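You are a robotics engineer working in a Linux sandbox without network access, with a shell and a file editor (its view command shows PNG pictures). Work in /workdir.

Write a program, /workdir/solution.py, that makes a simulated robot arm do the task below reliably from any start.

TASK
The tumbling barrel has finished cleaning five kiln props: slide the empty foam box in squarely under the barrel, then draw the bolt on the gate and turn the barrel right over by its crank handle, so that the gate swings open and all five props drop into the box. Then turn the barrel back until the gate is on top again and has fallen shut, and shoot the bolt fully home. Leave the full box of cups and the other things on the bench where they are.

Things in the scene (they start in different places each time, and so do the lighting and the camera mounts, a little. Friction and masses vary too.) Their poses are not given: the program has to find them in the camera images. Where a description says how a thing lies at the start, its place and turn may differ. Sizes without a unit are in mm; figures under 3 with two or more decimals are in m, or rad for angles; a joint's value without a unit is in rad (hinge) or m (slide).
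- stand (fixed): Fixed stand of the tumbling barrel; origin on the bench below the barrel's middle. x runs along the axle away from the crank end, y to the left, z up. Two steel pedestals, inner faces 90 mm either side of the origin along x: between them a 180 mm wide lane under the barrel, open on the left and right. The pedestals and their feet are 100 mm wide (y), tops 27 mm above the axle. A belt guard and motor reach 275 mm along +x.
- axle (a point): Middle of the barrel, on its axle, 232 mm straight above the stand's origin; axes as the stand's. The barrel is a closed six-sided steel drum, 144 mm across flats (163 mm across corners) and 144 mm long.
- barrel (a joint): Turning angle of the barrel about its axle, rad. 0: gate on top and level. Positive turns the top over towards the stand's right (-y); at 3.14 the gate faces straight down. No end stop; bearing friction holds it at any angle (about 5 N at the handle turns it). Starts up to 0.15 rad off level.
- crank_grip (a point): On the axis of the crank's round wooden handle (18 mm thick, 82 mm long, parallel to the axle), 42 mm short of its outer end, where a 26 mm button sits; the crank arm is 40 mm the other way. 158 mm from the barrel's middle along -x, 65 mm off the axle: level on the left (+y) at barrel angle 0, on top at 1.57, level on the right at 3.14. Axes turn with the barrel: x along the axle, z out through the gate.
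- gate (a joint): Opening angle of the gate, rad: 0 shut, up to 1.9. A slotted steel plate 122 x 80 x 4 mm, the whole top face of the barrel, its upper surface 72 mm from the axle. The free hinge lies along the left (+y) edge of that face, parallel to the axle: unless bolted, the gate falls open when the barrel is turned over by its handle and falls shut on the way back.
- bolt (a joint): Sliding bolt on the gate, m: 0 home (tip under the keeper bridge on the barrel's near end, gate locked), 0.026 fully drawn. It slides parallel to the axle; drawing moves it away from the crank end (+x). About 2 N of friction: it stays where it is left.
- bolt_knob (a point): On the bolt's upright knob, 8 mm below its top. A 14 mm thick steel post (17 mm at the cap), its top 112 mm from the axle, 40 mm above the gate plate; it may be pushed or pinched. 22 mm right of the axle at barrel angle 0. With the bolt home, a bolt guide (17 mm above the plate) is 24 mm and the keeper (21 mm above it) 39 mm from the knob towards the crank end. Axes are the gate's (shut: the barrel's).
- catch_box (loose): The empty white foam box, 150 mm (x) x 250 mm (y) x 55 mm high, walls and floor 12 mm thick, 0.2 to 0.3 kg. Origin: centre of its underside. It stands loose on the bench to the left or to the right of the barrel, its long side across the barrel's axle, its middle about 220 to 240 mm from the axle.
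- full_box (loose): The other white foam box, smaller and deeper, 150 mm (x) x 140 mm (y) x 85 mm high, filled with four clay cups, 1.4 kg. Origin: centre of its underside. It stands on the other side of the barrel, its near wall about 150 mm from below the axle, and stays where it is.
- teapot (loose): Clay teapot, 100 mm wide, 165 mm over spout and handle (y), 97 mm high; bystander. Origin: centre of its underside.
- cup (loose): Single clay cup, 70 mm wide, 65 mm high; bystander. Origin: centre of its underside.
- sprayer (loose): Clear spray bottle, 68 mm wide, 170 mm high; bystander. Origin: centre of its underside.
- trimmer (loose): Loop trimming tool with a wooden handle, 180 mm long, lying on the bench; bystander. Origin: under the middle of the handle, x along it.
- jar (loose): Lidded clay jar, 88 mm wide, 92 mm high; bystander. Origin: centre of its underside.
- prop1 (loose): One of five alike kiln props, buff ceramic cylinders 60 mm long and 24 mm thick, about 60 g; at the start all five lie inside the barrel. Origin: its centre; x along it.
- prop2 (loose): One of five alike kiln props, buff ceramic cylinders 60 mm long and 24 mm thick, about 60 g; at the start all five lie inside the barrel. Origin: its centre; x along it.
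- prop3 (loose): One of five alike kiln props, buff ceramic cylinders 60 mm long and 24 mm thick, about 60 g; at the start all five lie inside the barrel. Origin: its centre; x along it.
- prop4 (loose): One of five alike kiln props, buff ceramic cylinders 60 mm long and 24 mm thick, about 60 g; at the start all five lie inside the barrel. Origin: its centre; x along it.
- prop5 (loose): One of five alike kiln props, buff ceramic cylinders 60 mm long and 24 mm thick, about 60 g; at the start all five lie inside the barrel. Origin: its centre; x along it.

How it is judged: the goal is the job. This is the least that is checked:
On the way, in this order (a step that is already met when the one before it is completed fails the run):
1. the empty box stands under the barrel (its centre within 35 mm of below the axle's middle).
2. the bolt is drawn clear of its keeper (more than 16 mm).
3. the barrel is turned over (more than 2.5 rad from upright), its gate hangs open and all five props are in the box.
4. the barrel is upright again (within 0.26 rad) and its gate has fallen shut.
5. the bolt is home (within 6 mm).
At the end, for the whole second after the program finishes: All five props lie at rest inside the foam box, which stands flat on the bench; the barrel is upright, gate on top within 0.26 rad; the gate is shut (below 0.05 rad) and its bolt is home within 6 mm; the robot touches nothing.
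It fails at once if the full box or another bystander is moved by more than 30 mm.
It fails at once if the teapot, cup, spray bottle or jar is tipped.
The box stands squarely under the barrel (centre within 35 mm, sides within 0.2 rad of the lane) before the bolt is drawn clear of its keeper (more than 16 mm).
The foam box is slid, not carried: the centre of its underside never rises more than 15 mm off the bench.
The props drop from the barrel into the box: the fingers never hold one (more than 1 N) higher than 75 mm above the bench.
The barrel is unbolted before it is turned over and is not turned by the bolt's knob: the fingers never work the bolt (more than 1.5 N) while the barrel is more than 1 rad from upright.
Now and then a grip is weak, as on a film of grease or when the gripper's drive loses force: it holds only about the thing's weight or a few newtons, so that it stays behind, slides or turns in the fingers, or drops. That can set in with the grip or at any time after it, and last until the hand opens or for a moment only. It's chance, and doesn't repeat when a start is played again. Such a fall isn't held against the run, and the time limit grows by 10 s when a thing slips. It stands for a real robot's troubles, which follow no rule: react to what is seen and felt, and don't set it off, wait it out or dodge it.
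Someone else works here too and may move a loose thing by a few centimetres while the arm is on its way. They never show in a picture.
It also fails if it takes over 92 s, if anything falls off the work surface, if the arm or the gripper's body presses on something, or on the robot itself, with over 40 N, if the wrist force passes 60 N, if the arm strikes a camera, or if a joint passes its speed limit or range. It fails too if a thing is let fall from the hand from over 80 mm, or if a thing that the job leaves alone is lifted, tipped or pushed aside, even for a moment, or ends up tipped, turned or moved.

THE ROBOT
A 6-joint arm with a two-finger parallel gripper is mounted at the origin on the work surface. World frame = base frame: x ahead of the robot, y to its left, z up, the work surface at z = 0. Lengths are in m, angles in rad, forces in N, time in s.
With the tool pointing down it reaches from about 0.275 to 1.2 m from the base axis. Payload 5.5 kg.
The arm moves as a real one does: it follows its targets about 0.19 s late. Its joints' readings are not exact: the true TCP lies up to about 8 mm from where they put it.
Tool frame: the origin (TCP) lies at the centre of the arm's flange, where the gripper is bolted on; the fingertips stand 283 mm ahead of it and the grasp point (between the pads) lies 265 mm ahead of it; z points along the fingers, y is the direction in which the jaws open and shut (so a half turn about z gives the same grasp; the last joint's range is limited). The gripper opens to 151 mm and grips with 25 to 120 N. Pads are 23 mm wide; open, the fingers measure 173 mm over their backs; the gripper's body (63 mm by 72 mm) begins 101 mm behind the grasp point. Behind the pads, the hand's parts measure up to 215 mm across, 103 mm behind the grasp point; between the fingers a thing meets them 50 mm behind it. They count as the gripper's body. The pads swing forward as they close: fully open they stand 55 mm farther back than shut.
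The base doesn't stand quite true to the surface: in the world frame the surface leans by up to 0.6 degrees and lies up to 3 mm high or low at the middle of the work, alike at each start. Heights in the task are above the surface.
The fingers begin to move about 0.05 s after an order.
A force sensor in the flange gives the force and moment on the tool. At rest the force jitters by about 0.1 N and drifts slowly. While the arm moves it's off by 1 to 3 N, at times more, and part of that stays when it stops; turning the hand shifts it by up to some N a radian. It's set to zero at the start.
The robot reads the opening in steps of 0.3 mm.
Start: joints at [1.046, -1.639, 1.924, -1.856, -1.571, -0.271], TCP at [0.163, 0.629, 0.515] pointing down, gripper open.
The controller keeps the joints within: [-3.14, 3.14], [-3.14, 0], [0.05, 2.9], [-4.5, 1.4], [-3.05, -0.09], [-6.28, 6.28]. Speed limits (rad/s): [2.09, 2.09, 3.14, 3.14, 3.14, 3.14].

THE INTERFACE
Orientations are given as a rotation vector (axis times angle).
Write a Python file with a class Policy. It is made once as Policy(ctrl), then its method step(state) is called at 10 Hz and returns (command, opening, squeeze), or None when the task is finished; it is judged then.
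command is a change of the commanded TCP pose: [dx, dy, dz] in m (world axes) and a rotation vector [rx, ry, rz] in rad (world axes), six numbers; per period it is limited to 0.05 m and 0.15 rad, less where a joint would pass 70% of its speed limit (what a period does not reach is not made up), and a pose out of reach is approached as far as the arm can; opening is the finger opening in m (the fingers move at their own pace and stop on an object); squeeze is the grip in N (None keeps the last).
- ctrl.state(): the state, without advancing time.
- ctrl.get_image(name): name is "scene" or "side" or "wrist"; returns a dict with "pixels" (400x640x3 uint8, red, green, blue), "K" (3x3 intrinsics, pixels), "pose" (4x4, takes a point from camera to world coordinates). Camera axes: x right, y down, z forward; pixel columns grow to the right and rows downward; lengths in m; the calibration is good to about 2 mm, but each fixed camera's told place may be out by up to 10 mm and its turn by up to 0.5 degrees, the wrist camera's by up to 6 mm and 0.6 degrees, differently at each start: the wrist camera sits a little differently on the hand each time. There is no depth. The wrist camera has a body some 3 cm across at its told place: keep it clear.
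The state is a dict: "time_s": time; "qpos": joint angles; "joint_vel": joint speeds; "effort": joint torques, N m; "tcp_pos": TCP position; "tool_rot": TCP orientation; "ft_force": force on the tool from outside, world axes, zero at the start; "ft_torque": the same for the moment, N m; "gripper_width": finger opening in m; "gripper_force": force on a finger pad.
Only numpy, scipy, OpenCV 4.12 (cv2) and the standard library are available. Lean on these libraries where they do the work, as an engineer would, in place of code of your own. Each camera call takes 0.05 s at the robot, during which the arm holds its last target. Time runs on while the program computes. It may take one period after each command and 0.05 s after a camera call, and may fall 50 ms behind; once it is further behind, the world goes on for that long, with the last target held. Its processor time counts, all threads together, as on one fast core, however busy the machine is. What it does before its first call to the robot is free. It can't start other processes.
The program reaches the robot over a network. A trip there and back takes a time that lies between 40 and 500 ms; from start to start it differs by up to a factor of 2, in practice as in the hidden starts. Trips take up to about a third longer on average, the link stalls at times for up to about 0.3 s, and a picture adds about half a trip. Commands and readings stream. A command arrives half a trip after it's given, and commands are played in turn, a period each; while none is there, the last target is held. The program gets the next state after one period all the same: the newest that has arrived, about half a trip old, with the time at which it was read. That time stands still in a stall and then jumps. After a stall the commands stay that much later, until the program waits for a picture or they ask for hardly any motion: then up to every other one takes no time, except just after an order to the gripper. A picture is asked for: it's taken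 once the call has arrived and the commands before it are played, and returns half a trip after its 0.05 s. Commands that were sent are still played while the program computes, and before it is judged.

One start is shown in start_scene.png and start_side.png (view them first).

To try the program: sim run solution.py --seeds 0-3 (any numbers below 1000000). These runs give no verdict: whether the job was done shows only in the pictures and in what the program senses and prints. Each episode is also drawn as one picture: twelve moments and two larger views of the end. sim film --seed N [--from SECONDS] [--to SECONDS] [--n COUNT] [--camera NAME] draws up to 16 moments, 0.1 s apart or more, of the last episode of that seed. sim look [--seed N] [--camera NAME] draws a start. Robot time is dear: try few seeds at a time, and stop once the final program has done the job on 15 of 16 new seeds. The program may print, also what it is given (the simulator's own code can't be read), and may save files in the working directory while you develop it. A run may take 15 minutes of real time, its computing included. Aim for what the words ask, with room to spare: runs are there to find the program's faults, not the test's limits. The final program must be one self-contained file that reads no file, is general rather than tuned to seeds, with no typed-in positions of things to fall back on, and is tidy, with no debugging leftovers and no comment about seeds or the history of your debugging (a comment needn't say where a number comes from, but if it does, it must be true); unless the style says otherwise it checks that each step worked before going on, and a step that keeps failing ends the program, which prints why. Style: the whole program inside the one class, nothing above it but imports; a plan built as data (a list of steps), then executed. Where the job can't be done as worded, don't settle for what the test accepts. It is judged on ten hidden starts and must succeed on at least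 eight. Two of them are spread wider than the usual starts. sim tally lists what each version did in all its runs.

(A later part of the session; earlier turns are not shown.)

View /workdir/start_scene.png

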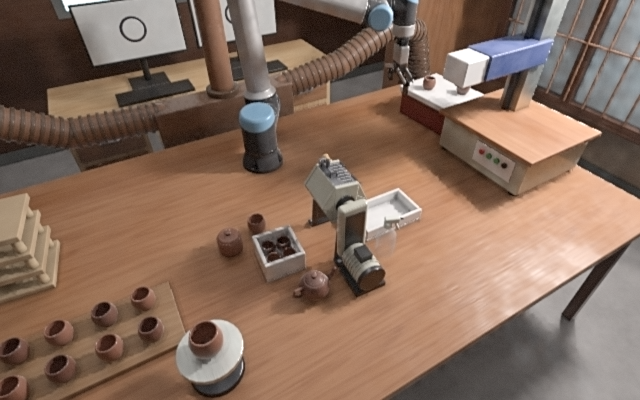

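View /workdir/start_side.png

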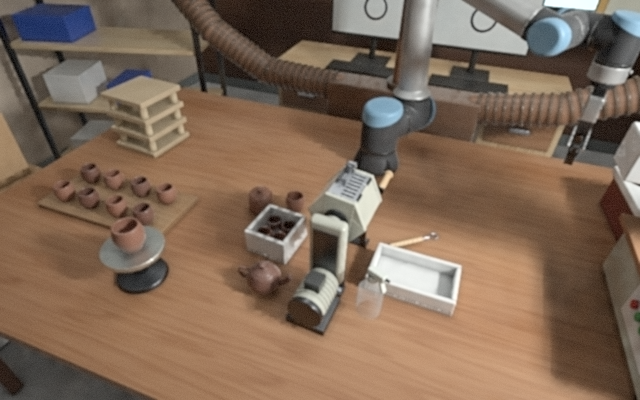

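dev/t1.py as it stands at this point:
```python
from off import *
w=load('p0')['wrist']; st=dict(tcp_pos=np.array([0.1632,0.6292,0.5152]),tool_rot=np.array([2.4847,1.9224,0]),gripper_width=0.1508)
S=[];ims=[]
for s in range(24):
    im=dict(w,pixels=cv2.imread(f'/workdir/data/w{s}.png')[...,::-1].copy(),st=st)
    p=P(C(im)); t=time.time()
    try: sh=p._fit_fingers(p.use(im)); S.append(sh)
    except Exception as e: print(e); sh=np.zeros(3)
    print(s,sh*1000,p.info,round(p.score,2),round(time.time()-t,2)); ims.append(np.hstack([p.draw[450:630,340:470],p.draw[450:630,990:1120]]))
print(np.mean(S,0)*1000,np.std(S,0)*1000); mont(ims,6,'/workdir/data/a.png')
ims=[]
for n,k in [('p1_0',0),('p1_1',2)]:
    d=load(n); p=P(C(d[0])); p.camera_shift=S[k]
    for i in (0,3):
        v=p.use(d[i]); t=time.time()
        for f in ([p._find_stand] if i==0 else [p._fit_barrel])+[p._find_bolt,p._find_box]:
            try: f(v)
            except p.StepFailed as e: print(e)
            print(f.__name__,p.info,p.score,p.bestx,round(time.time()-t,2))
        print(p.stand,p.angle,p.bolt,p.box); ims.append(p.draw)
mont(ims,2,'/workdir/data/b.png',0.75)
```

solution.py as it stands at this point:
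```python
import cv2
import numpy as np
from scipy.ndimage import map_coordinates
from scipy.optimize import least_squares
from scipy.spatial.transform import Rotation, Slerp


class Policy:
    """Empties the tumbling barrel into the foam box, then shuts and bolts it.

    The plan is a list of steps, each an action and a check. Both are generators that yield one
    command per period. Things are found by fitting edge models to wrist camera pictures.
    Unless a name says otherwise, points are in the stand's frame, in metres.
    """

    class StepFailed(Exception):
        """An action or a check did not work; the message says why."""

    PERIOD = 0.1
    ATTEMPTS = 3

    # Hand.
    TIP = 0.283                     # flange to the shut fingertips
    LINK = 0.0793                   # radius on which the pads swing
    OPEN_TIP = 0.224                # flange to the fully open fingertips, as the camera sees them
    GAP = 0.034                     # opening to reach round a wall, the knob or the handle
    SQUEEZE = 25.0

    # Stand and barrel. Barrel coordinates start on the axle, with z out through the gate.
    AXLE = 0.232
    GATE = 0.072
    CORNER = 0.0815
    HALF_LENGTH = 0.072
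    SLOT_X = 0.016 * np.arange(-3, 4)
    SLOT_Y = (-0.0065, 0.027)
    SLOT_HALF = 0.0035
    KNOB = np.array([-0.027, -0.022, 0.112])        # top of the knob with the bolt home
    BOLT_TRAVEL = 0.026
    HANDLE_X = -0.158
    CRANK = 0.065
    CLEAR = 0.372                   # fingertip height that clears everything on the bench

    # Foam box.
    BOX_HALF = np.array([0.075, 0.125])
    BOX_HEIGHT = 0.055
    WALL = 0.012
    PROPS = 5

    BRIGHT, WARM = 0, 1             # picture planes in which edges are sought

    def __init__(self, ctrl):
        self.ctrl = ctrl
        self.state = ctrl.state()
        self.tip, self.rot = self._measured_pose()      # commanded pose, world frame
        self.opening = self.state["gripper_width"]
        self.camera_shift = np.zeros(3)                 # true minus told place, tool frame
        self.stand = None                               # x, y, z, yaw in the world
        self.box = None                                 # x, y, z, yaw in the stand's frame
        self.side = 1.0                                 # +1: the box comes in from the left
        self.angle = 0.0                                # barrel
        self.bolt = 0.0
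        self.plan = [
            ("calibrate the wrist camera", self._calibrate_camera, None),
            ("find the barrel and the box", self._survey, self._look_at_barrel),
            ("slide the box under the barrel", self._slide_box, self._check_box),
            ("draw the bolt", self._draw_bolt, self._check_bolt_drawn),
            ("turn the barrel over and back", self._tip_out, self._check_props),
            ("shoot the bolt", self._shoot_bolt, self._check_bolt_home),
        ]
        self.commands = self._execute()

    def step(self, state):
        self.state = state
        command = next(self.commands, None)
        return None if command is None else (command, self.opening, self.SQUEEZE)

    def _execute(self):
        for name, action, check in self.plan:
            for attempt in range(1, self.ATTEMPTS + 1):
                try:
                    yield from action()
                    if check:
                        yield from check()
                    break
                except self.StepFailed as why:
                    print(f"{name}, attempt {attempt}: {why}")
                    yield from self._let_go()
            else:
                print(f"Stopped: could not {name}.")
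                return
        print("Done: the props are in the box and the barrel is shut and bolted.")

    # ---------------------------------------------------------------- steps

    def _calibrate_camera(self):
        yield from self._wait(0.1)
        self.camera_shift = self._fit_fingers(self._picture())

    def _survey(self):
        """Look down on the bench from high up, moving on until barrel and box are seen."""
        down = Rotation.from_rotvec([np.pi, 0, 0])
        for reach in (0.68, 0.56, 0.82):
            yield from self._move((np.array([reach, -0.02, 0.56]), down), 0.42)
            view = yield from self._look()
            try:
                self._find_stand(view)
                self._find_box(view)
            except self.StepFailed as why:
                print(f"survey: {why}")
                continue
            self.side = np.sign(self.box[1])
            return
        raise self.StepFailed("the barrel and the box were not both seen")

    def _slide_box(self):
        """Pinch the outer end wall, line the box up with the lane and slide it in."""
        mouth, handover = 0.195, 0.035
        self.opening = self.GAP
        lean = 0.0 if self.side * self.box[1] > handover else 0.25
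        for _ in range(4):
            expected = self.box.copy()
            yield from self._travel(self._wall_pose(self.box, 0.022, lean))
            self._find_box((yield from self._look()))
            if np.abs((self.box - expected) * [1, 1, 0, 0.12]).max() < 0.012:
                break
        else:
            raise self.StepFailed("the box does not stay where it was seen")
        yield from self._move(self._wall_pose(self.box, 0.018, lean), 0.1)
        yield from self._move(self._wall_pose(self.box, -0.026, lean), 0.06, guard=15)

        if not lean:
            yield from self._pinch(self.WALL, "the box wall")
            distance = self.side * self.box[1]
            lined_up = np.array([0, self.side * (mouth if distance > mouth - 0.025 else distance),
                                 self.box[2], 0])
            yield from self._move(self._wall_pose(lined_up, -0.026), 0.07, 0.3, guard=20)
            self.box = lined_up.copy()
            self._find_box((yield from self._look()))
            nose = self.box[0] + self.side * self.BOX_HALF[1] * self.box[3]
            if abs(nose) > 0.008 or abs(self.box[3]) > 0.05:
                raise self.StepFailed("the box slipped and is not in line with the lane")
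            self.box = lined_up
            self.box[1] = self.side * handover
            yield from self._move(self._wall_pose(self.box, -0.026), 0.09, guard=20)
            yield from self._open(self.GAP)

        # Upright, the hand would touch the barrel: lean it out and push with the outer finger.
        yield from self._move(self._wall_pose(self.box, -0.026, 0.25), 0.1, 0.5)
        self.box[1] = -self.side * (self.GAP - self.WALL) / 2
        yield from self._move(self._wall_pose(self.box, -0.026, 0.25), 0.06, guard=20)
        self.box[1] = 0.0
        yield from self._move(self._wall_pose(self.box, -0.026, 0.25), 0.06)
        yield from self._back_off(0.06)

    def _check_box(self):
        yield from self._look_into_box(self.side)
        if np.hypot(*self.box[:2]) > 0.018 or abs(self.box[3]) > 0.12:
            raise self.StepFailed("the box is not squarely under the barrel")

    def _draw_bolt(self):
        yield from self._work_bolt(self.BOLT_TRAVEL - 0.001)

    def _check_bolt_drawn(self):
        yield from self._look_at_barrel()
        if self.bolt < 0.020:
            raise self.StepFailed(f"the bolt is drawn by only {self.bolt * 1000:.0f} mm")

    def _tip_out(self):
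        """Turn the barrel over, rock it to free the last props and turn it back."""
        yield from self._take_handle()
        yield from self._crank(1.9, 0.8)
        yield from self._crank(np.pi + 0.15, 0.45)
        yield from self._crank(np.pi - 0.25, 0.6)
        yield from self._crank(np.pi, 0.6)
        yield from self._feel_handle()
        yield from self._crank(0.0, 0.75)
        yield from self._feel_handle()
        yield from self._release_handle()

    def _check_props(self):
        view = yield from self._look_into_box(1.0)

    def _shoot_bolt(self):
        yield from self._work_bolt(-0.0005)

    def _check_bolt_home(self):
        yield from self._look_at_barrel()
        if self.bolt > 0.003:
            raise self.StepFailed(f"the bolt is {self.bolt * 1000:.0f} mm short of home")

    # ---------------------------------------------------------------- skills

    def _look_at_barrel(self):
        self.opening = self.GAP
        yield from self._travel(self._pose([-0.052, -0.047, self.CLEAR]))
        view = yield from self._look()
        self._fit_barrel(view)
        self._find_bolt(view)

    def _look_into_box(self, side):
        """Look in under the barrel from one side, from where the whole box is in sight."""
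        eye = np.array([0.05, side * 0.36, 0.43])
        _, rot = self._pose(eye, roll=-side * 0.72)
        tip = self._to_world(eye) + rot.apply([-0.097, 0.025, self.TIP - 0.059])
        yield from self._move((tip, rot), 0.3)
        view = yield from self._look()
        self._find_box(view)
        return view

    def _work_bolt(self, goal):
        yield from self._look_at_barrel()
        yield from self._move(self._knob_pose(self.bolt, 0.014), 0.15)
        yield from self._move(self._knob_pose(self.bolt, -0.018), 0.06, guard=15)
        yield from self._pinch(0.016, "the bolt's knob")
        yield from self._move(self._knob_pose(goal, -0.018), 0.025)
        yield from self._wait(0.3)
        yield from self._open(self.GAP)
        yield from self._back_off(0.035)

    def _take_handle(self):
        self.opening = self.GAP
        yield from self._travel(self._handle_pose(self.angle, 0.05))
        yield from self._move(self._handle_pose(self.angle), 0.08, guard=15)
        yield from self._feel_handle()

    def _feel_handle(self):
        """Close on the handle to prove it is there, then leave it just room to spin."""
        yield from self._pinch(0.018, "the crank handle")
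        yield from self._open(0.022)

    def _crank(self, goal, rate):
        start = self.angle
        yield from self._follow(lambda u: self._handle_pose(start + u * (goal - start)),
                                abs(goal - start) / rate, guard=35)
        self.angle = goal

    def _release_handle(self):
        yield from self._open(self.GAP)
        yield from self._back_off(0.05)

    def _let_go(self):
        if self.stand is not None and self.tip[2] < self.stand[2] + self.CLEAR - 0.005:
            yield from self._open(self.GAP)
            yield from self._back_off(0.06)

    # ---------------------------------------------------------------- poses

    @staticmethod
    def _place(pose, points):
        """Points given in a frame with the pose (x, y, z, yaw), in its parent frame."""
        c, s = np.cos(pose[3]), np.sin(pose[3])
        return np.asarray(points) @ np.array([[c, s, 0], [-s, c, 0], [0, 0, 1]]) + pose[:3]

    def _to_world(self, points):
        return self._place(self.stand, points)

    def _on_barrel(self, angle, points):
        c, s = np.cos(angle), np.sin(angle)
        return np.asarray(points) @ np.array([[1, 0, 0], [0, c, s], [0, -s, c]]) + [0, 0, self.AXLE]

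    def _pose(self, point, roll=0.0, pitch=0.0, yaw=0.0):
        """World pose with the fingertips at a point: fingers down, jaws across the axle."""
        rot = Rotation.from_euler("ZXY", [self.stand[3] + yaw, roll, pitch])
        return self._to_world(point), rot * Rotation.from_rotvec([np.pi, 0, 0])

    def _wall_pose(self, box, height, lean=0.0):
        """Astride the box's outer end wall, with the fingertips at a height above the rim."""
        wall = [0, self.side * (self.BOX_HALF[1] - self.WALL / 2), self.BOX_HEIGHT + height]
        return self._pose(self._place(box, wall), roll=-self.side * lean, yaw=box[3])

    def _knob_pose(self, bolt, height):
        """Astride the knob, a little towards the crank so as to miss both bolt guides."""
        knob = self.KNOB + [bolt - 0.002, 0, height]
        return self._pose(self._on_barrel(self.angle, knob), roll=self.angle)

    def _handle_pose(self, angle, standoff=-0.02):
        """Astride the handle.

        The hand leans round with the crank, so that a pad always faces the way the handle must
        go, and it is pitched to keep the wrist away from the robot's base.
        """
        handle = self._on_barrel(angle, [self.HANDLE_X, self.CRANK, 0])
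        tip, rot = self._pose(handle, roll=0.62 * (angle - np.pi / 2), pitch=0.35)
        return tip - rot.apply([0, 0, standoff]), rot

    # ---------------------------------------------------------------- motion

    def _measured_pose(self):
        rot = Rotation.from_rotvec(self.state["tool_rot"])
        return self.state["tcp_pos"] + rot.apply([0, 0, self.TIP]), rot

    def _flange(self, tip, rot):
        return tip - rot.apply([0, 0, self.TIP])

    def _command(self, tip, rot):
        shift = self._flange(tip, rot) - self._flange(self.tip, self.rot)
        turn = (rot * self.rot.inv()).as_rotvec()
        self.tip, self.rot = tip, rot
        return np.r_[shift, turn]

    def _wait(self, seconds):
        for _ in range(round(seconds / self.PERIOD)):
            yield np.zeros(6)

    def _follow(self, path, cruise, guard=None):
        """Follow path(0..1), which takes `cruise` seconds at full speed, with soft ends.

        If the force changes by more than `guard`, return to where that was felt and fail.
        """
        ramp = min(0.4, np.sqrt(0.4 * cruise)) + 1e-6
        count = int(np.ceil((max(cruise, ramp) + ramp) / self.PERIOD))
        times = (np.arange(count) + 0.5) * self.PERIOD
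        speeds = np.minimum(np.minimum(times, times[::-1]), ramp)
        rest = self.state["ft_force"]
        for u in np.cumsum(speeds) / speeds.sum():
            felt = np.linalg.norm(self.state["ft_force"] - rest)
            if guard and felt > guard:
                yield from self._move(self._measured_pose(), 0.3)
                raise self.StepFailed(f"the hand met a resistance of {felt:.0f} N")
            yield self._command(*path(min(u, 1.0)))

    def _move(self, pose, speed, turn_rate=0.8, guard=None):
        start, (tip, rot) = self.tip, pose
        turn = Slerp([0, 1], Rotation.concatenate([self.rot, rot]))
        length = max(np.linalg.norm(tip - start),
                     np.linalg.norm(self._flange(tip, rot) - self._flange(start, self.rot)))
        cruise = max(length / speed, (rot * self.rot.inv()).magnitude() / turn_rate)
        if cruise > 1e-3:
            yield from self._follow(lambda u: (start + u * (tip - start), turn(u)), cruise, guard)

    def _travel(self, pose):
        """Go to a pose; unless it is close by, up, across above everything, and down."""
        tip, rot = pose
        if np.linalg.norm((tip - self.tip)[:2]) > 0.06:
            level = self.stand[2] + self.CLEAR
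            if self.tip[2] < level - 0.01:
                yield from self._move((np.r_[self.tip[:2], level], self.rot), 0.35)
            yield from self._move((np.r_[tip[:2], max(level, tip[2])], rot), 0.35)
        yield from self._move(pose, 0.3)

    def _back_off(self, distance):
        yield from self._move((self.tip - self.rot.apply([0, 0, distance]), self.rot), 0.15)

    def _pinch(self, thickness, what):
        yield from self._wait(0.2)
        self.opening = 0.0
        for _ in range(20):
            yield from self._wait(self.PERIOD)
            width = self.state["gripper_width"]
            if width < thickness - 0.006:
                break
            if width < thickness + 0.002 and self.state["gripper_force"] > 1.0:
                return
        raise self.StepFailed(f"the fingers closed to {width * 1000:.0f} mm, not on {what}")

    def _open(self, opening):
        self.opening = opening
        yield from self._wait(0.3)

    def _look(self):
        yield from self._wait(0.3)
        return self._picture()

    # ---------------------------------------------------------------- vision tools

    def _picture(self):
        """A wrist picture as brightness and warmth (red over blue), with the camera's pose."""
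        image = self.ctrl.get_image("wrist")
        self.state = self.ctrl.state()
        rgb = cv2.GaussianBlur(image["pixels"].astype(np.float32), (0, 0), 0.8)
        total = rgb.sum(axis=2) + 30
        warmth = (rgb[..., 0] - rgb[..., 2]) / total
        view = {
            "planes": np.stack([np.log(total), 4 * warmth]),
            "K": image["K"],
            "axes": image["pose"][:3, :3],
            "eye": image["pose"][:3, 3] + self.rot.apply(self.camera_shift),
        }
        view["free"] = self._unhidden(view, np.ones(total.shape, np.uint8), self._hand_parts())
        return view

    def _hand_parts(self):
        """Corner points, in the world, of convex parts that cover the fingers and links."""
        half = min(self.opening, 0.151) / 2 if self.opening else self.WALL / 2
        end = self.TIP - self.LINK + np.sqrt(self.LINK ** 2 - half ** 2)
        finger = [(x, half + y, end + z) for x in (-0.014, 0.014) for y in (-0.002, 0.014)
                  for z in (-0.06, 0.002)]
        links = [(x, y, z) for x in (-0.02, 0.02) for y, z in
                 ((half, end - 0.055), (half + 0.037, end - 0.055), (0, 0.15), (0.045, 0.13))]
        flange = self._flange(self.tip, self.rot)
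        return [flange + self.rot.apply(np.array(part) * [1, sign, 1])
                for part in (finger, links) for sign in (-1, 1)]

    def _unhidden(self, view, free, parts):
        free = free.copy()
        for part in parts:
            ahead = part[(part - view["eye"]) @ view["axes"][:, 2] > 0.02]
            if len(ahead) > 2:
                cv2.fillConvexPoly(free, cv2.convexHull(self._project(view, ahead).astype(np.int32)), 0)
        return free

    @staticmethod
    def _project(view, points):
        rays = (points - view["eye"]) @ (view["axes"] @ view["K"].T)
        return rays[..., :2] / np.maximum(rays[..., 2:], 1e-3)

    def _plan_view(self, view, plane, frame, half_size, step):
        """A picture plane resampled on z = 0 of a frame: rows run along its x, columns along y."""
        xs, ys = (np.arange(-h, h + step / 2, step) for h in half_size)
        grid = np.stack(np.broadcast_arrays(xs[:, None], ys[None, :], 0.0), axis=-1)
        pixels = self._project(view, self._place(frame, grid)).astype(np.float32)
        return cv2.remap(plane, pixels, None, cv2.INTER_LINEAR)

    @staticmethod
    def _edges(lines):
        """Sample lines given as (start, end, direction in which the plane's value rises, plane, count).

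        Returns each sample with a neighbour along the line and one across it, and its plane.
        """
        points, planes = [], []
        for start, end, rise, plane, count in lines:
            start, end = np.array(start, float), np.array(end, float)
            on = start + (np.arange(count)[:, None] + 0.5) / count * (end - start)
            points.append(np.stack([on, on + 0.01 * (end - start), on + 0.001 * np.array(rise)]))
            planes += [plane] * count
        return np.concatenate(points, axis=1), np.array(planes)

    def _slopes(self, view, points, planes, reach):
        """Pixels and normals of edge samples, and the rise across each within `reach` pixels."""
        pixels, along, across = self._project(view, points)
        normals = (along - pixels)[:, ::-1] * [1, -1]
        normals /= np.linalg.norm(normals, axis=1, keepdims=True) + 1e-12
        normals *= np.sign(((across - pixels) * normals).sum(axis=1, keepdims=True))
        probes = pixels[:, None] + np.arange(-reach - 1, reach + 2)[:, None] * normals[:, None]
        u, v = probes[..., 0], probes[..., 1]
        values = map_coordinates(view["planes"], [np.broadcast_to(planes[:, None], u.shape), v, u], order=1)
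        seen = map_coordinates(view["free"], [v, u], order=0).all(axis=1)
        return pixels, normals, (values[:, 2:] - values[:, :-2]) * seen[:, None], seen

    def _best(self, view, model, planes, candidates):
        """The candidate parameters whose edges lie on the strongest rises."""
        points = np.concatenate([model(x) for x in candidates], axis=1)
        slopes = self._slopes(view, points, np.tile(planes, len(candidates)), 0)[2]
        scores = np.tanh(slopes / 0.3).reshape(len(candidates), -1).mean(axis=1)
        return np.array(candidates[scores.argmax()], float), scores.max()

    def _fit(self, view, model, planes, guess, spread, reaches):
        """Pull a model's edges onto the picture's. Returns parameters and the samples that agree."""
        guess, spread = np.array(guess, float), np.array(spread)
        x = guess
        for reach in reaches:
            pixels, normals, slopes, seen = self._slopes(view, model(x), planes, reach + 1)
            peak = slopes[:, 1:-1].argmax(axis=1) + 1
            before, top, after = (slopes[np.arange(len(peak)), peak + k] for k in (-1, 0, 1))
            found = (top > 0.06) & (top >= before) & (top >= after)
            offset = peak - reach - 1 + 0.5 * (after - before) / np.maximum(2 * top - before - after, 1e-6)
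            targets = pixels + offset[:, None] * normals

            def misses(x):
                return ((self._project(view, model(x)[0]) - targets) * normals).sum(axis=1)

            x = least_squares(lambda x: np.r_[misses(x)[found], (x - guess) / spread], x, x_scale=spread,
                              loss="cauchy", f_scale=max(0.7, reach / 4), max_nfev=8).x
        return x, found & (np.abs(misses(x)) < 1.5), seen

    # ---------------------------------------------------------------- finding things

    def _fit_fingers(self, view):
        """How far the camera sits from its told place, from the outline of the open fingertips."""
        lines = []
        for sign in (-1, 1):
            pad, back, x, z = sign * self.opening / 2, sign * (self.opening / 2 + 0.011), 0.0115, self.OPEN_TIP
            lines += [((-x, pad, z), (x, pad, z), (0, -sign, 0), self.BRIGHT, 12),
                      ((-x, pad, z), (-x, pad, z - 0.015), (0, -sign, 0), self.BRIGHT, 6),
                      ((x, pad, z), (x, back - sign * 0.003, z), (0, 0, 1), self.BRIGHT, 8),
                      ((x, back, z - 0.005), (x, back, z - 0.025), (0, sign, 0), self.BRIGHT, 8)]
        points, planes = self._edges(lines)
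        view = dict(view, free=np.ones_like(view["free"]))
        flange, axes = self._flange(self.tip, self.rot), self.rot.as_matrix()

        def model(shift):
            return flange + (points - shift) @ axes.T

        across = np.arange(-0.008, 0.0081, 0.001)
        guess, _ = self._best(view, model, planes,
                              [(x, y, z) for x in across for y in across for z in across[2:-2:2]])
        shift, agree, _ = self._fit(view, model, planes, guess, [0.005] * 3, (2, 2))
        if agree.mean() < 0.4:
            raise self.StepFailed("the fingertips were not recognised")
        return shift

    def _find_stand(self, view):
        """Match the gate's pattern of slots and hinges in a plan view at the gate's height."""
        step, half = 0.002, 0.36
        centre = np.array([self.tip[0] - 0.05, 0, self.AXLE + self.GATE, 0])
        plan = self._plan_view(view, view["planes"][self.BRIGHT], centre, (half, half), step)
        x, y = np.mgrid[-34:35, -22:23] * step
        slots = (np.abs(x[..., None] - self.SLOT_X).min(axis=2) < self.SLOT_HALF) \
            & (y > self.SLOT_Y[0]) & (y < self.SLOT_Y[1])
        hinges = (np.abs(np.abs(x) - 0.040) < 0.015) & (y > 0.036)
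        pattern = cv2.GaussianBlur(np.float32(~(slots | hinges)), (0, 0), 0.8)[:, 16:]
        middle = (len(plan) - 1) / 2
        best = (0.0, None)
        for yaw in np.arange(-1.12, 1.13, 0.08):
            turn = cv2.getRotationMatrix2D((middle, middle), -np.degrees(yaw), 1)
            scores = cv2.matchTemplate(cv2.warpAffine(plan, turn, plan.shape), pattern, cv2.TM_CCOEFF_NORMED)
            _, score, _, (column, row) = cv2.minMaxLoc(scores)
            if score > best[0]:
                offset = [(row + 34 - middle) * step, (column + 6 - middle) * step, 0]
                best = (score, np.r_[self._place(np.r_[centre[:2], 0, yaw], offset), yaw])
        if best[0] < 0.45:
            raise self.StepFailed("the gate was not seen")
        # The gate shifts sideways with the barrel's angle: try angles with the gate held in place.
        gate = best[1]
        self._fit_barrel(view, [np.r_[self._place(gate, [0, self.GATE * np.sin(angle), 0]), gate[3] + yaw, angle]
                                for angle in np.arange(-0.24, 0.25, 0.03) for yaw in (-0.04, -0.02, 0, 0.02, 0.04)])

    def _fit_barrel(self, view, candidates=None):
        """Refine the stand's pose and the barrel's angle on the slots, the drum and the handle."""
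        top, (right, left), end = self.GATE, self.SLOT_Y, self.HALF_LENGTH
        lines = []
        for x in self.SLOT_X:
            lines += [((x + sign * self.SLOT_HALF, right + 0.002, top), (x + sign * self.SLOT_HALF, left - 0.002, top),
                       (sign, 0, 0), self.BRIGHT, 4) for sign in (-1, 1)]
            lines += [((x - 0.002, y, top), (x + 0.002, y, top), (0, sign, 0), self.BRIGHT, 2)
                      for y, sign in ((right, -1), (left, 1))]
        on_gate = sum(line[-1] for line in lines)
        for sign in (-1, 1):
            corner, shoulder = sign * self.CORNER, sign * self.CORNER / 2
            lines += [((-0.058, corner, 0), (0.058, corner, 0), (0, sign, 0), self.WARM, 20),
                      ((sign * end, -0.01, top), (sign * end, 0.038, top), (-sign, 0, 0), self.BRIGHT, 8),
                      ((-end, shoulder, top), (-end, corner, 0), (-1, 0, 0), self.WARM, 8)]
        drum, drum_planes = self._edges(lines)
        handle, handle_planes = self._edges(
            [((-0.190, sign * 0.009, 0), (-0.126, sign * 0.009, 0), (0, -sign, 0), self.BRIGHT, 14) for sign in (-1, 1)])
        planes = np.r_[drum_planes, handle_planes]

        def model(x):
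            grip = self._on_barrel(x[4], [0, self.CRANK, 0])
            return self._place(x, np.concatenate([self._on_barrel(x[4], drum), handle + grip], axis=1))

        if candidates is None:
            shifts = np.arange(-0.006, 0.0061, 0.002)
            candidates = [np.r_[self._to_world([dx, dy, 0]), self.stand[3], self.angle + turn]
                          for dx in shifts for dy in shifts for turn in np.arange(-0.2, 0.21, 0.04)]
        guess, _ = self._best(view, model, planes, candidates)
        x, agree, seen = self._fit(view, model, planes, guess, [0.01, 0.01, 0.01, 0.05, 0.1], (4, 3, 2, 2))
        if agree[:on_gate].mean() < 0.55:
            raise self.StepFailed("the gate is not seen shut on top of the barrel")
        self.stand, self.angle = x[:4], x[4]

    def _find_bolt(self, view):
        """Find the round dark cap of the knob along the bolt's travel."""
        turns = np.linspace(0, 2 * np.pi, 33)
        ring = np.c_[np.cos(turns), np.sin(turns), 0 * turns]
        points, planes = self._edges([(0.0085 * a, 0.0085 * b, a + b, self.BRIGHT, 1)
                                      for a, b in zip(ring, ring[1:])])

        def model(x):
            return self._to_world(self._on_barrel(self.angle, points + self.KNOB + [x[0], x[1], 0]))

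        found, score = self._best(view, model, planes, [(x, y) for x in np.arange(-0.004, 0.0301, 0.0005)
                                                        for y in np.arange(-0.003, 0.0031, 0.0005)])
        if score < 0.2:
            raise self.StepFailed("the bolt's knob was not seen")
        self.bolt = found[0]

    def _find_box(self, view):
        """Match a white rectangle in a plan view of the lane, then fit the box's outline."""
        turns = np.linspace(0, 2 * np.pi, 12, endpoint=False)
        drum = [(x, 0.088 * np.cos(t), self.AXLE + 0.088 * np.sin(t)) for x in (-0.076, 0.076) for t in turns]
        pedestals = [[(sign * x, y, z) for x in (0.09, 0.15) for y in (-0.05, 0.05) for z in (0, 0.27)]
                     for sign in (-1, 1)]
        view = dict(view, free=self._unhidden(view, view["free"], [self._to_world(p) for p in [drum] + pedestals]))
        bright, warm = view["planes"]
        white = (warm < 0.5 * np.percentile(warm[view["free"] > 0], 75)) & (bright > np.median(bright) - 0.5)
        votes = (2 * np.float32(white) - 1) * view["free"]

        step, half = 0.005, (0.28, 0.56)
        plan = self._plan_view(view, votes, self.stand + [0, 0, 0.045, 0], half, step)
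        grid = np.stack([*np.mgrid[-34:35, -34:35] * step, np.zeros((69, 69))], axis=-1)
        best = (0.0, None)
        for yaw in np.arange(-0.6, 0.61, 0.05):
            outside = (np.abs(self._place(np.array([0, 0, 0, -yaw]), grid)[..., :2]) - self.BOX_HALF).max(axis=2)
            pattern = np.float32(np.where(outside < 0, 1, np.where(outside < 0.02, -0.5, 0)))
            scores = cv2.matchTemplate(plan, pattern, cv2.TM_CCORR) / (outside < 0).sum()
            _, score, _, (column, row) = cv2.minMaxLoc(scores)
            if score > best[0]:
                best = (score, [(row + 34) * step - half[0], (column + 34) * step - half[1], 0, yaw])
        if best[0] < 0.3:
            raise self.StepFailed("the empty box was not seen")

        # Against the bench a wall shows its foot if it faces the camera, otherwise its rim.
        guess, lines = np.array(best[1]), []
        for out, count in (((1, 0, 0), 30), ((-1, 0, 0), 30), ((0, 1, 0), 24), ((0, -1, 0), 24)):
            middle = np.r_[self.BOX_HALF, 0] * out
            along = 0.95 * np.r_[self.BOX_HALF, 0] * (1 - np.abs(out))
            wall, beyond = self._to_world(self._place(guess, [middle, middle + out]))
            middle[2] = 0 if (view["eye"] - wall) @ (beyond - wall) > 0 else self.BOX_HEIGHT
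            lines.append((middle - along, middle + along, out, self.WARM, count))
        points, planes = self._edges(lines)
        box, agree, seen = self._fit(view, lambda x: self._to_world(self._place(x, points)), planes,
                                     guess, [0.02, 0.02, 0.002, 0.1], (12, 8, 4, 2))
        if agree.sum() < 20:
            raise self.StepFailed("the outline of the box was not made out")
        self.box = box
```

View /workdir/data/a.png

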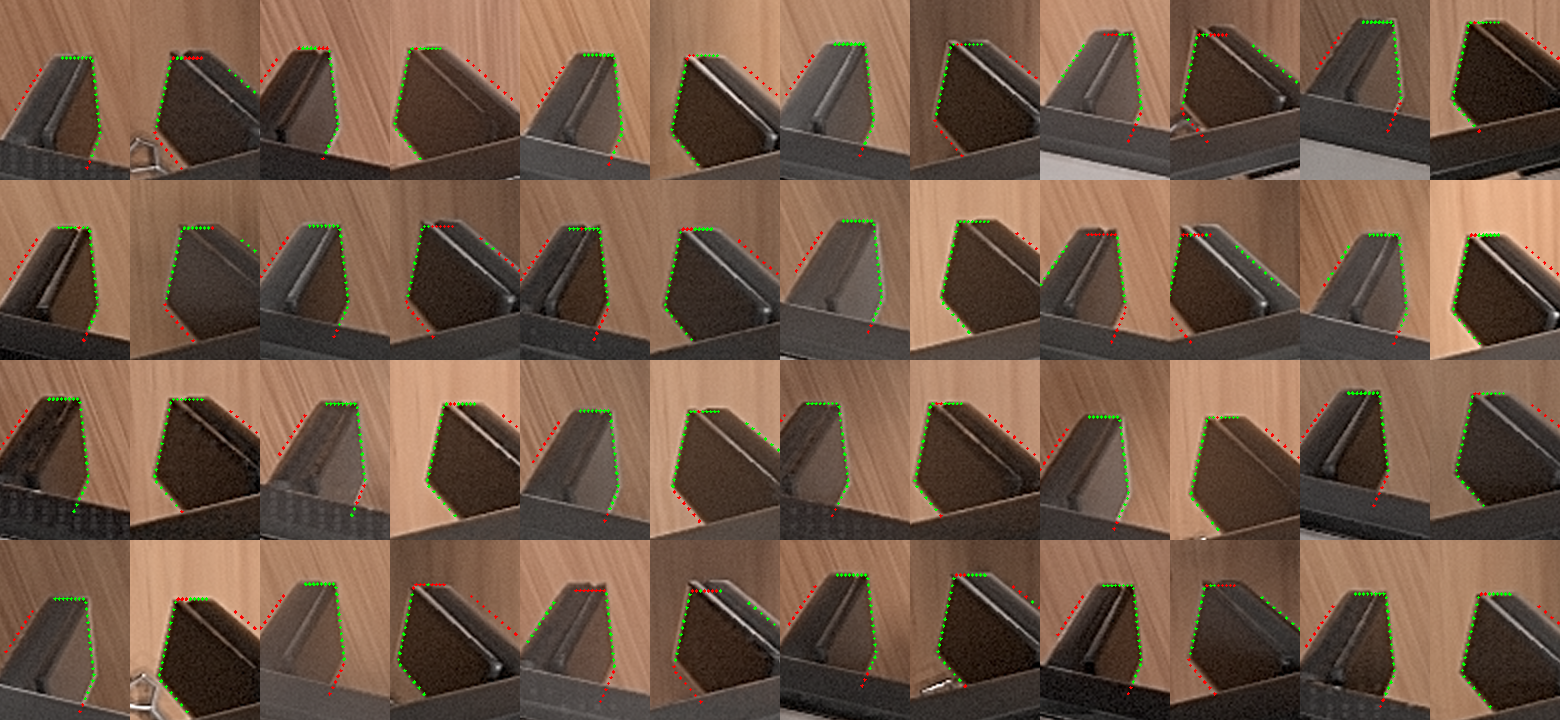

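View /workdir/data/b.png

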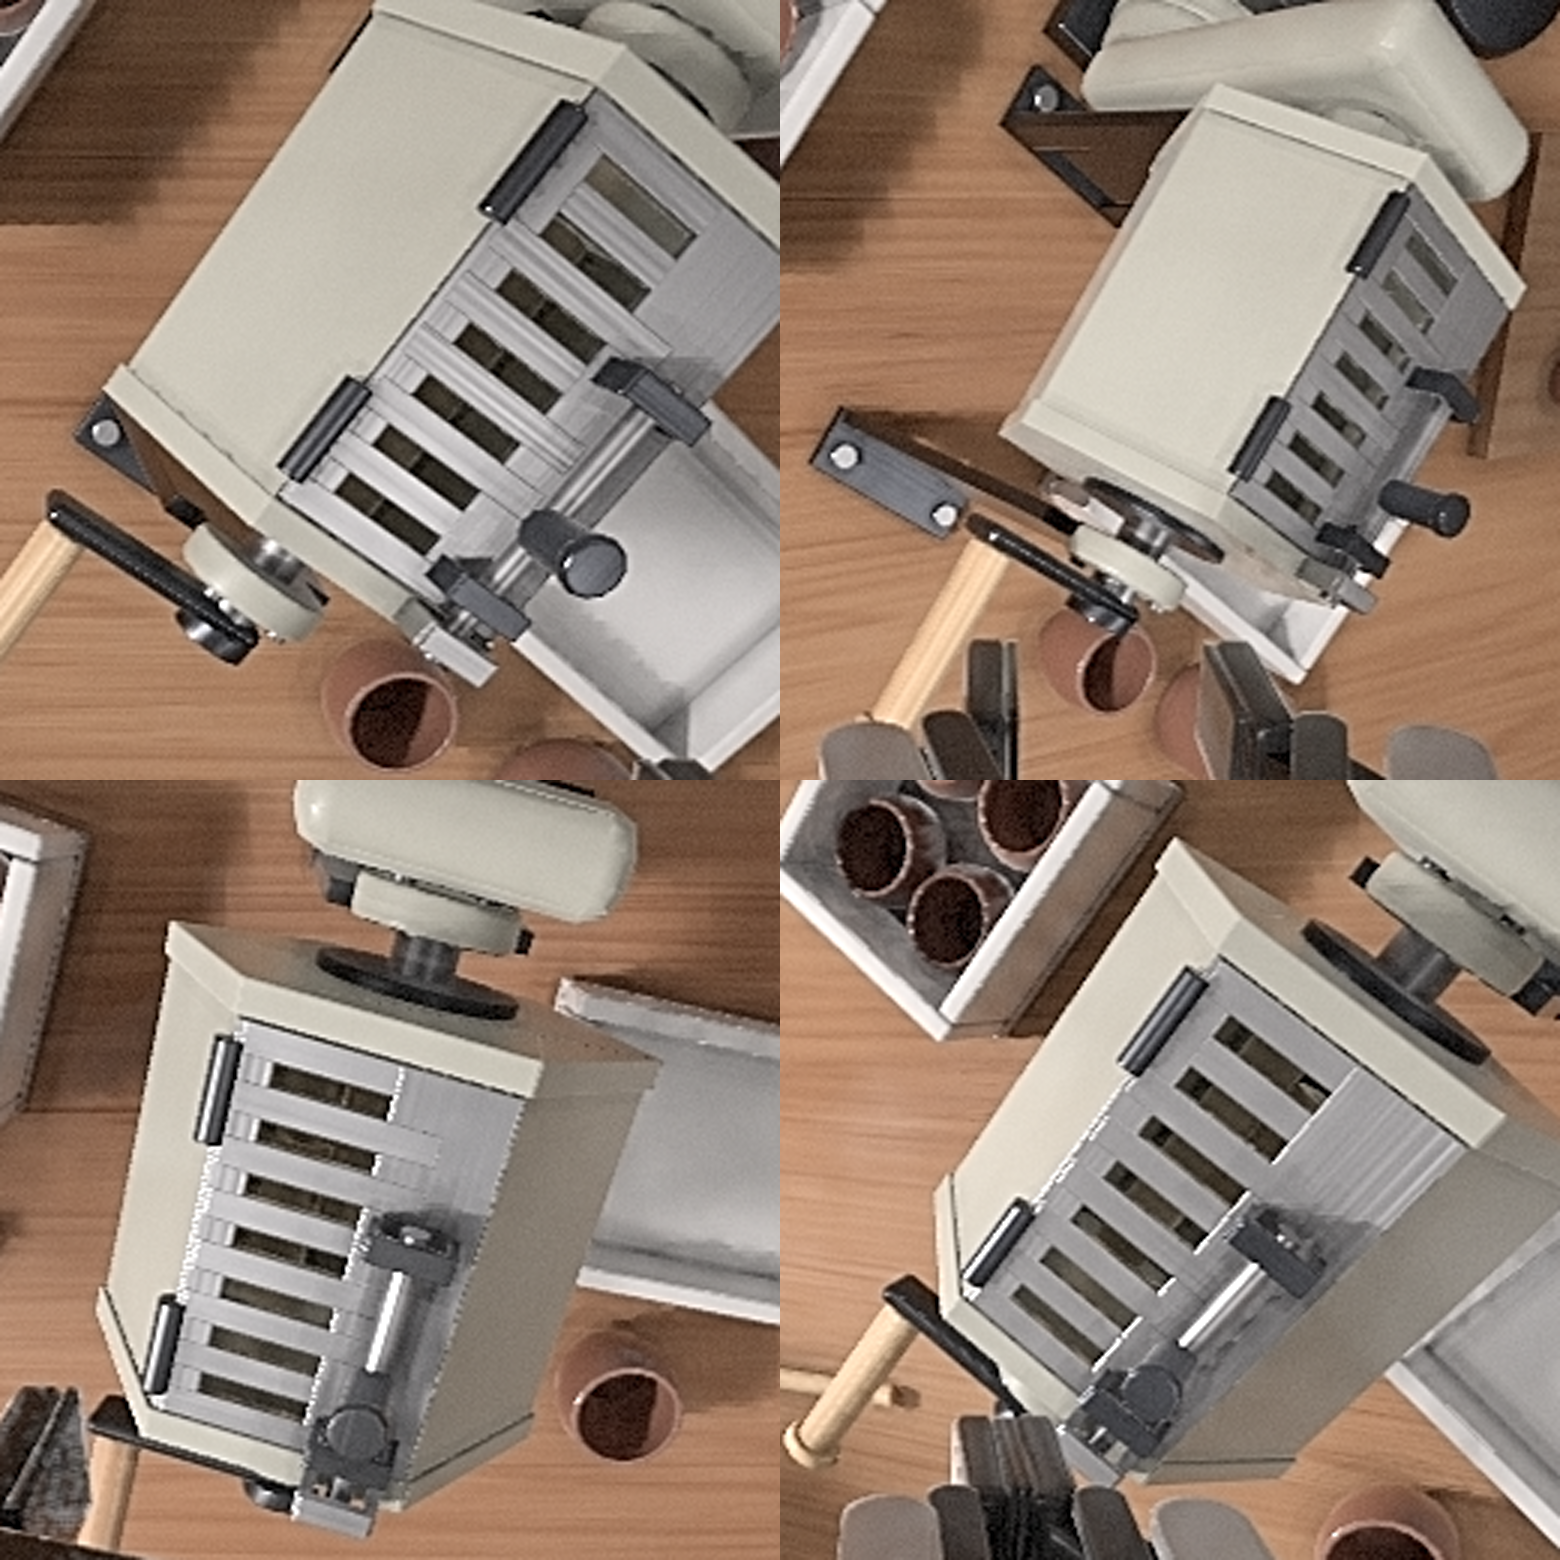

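```bash
cd /workdir; python3 - <<'E'
s=open('solution.py').read()
s=s.replace('''sign * (self.opening / 2 + 0.011), 0.0115, self.OPEN_TIP''','''sign * (self.opening / 2 + 0.0095), 0.012, self.OPEN_TIP''')
s=s.replace("((-x, pad, z), (-x, pad, z - 0.015), (0, -sign, 0), self.BRIGHT, 6)","((-x, pad, z), (-x, pad, z - 0.009), (0, -sign, 0), self.BRIGHT, 6)")
s=s.replace("((x, pad, z), (x, back - sign * 0.003, z)","((x, pad, z), (x, back - sign * 0.002, z)")
s=s.replace('''        plan = self._plan_view(view, view["planes"][self.BRIGHT], centre, (half, half), step)
''','''        bright = view["planes"][self.BRIGHT]
        contrast = np.tanh((bright - cv2.GaussianBlur(bright, (0, 0), 6)) / 0.25) * view["free"]
        plan = self._plan_view(view, contrast, centre, (half, half), step)
''')
s=s.replace('''(0, 0), 0.8)[:, 16:]
''','''(0, 0), 0.8)[:, 16:]
        pattern -= pattern.mean()
        pattern /= np.abs(pattern).sum()
''')
s=s.replace("pattern, cv2.TM_CCOEFF_NORMED)","pattern, cv2.TM_CCORR)")
s=s.replace('''        if best[0] < 0.45:
''','''        if best[0] < 0.25:
''')
open('solution.py','w').write(s)
E
cd dev; python3 t1.py | cut -c1-200
```

View /workdir/data/b.png

```text
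0 [ 3.5076 -0.27    0.0613] guess [0.003 0.    0.   ] agree 49/68/68 0.65 0.39
1 [ 2.4332  5.4782 -0.5166] guess [0.002 0.005 0.   ] agree 51/68/68 0.68 0.17
2 [ 3.7644 -0.0605 -1.5747] guess [ 0.004  0.    -0.002] agree 46/68/68 0.62 0.14
3 [-0.1998  1.1971  0.8146] guess [0.    0.001 0.   ] agree 58/68/68 0.63 0.15
4 [-0.4191  1.0197 -6.2216] guess [-0.001  0.001 -0.006] agree 55/68/68 0.6 0.15
5 [-3.8557  0.0851 -4.0162] guess [-0.004  0.    -0.004] agree 53/68/68 0.67 0.14
6 [ 0.2386 -0.5327  2.6463] guess [ 0.    -0.001  0.002] agree 49/68/68 0.62 0.14
7 [0.5928 2.565  0.0403] guess [0.    0.003 0.   ] agree 49/68/68 0.63 0.14
8 [ 0.9458  2.7896 -0.0814] guess [0.001 0.003 0.   ] agree 45/68/68 0.64 0.14
9 [-0.6478 -1.0019 -0.0138] guess [-0.001 -0.001  0.   ] agree 55/68/68 0.7 0.14
10 [ 4.0818  5.1981 -4.4609] guess [ 0.004  0.005 -0.004] agree 57/68/68 0.67 0.14
11 [ 4.5699 -0.8068 -2.4549] guess [ 0.004 -0.001 -0.002] agree 58/68/68 0.73 0.14
12 [-2.2082  2.0134  1.854 ] guess [-0.003  0.002  0.002] agree 55/68/68 0.86 0.22
13 [-0.3441 -1.8255  1.1165] guess [-0.001 -0.002  0.002] agree 53/68/68 0.7 0.2
14 [ 2.2945  0.2956 -0.7076] guess [0.002 0.    0.   ] agree 53/68/68 0.68 0.15
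15 [-0.9793  7.0012  2.1806] guess [-0.001  0.007  0.002] agree 53/68/68 0.73 0.17
16 [2.7243 2.2762 2.2374] guess [0.003 0.002 0.002] agree 54/68/68 0.67 0.16
17 [-4.2781  1.8363  1.7866] guess [-0.004  0.002  0.002] agree 46/68/68 0.74 0.18
18 [3.1063 0.6604 3.1019] guess [0.003 0.001 0.002] agree 52/68/68 0.61 0.18
19 [ 0.4159  4.0959 -1.2816] guess [ 0.     0.004 -0.002] agree 45/68/68 0.51 0.15
20 [-0.04    1.1006  0.7863] guess [0.    0.001 0.   ] agree 56/68/68 0.64 0.15
21 [-2.1844  0.5731  0.167 ] guess [-0.002  0.001  0.   ] agree 45/68/68 0.62 0.16
22 [ 1.5636  0.0971 -3.2928] guess [ 0.002  0.    -0.004] agree 56/68/68 0.72 0.1
23 [0.8455 0.3843 3.5805] guess [0.001 0.001 0.004] agree 53/68/68 0.71 0.11
[ 0.6637  1.4237 -0.177 ] [2.3351 2.1524 2.4507]
_find_stand guess [ 0.5504  0.0282  0.     -0.26   -0.12  ] agree 156/176/184 0.64315987 [ 0.5504  0.0282  0.     -0.26   -0.12  ] 0.08
_find_bolt guess [ 0.5504  0.0282  0.     -0.26   -0.12  ] agree 156/176/184 0.36983418 [ 0.014 -0.003] 0.11
_find_box guess [ 0.005 -0.225  0.     0.   ] agree 77/77/108 0.36983418 [ 0.014 -0.003] 0.14
[ 0.5479  0.0279 -0.001  -0.2609] -0.13604726697611386 0.014000000000000002 [ 0.0009 -0.2171 -0.0009  0.0537]
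_fit_barrel guess [ 0.5504  0.0294 -0.001  -0.2609 -0.096 ] agree 147/165/184 0.5812124 [ 0.5504  0.0294 -0.001  -0.2609 -0.096 ] 0.09
_find_bolt guess [ 0.5504  0.0294 -0.001  -0.2609 -0.096 ] agree 147/165/184 0.29520148 [ 0.0115 -0.003 ] 0.11
_find_box guess [ 0.005 -0.22   0.     0.05 ] agree 76/76/108 0.29520148 [ 0.0115 -0.003 ] 0.14
[ 0.5485  0.0269 -0.0008 -0.2748] -0.13067081122450694 0.0115 [ 0.0036 -0.2175 -0.0038  0.0653]
_find_stand guess [ 0.6192 -0.1084  0.     -0.62    0.    ] agree 142/184/184 0.70391 [ 0.6192 -0.1084  0.     -0.62    0.    ] 0.15
_find_bolt guess [ 0.6192 -0.1084  0.     -0.62    0.    ] agree 142/184/184 0.34977686 [-0.0005  0.    ] 0.18
_find_box guess [-0.005 -0.235  0.    -0.1  ] agree 42/42/108 0.34977686 [-0.0005  0.    ] 0.23
[ 0.6209 -0.1067 -0.002  -0.6031] 0.035486888041667955 -0.0005 [-0.0041 -0.2204  0.0062 -0.0867]
_fit_barrel guess [ 0.6209 -0.1067 -0.002  -0.6031  0.0355] agree 141/184/184 0.68522066 [ 0.6209 -0.1067 -0.002  -0.6031  0.0355] 1.25
_find_bolt guess [ 0.6209 -0.1067 -0.002  -0.6031  0.0355] agree 141/184/184 0.88529456 [-0.001  0.001] 1.27
_find_box guess [-0.005 -0.235  0.    -0.05 ] agree 42/42/108 0.88529456 [-0.001  0.001] 1.3
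[ 0.6207 -0.107  -0.0024 -0.6024] 0.030365017578510834 -0.001 [-0.005  -0.2231  0.0014 -0.0835]
```

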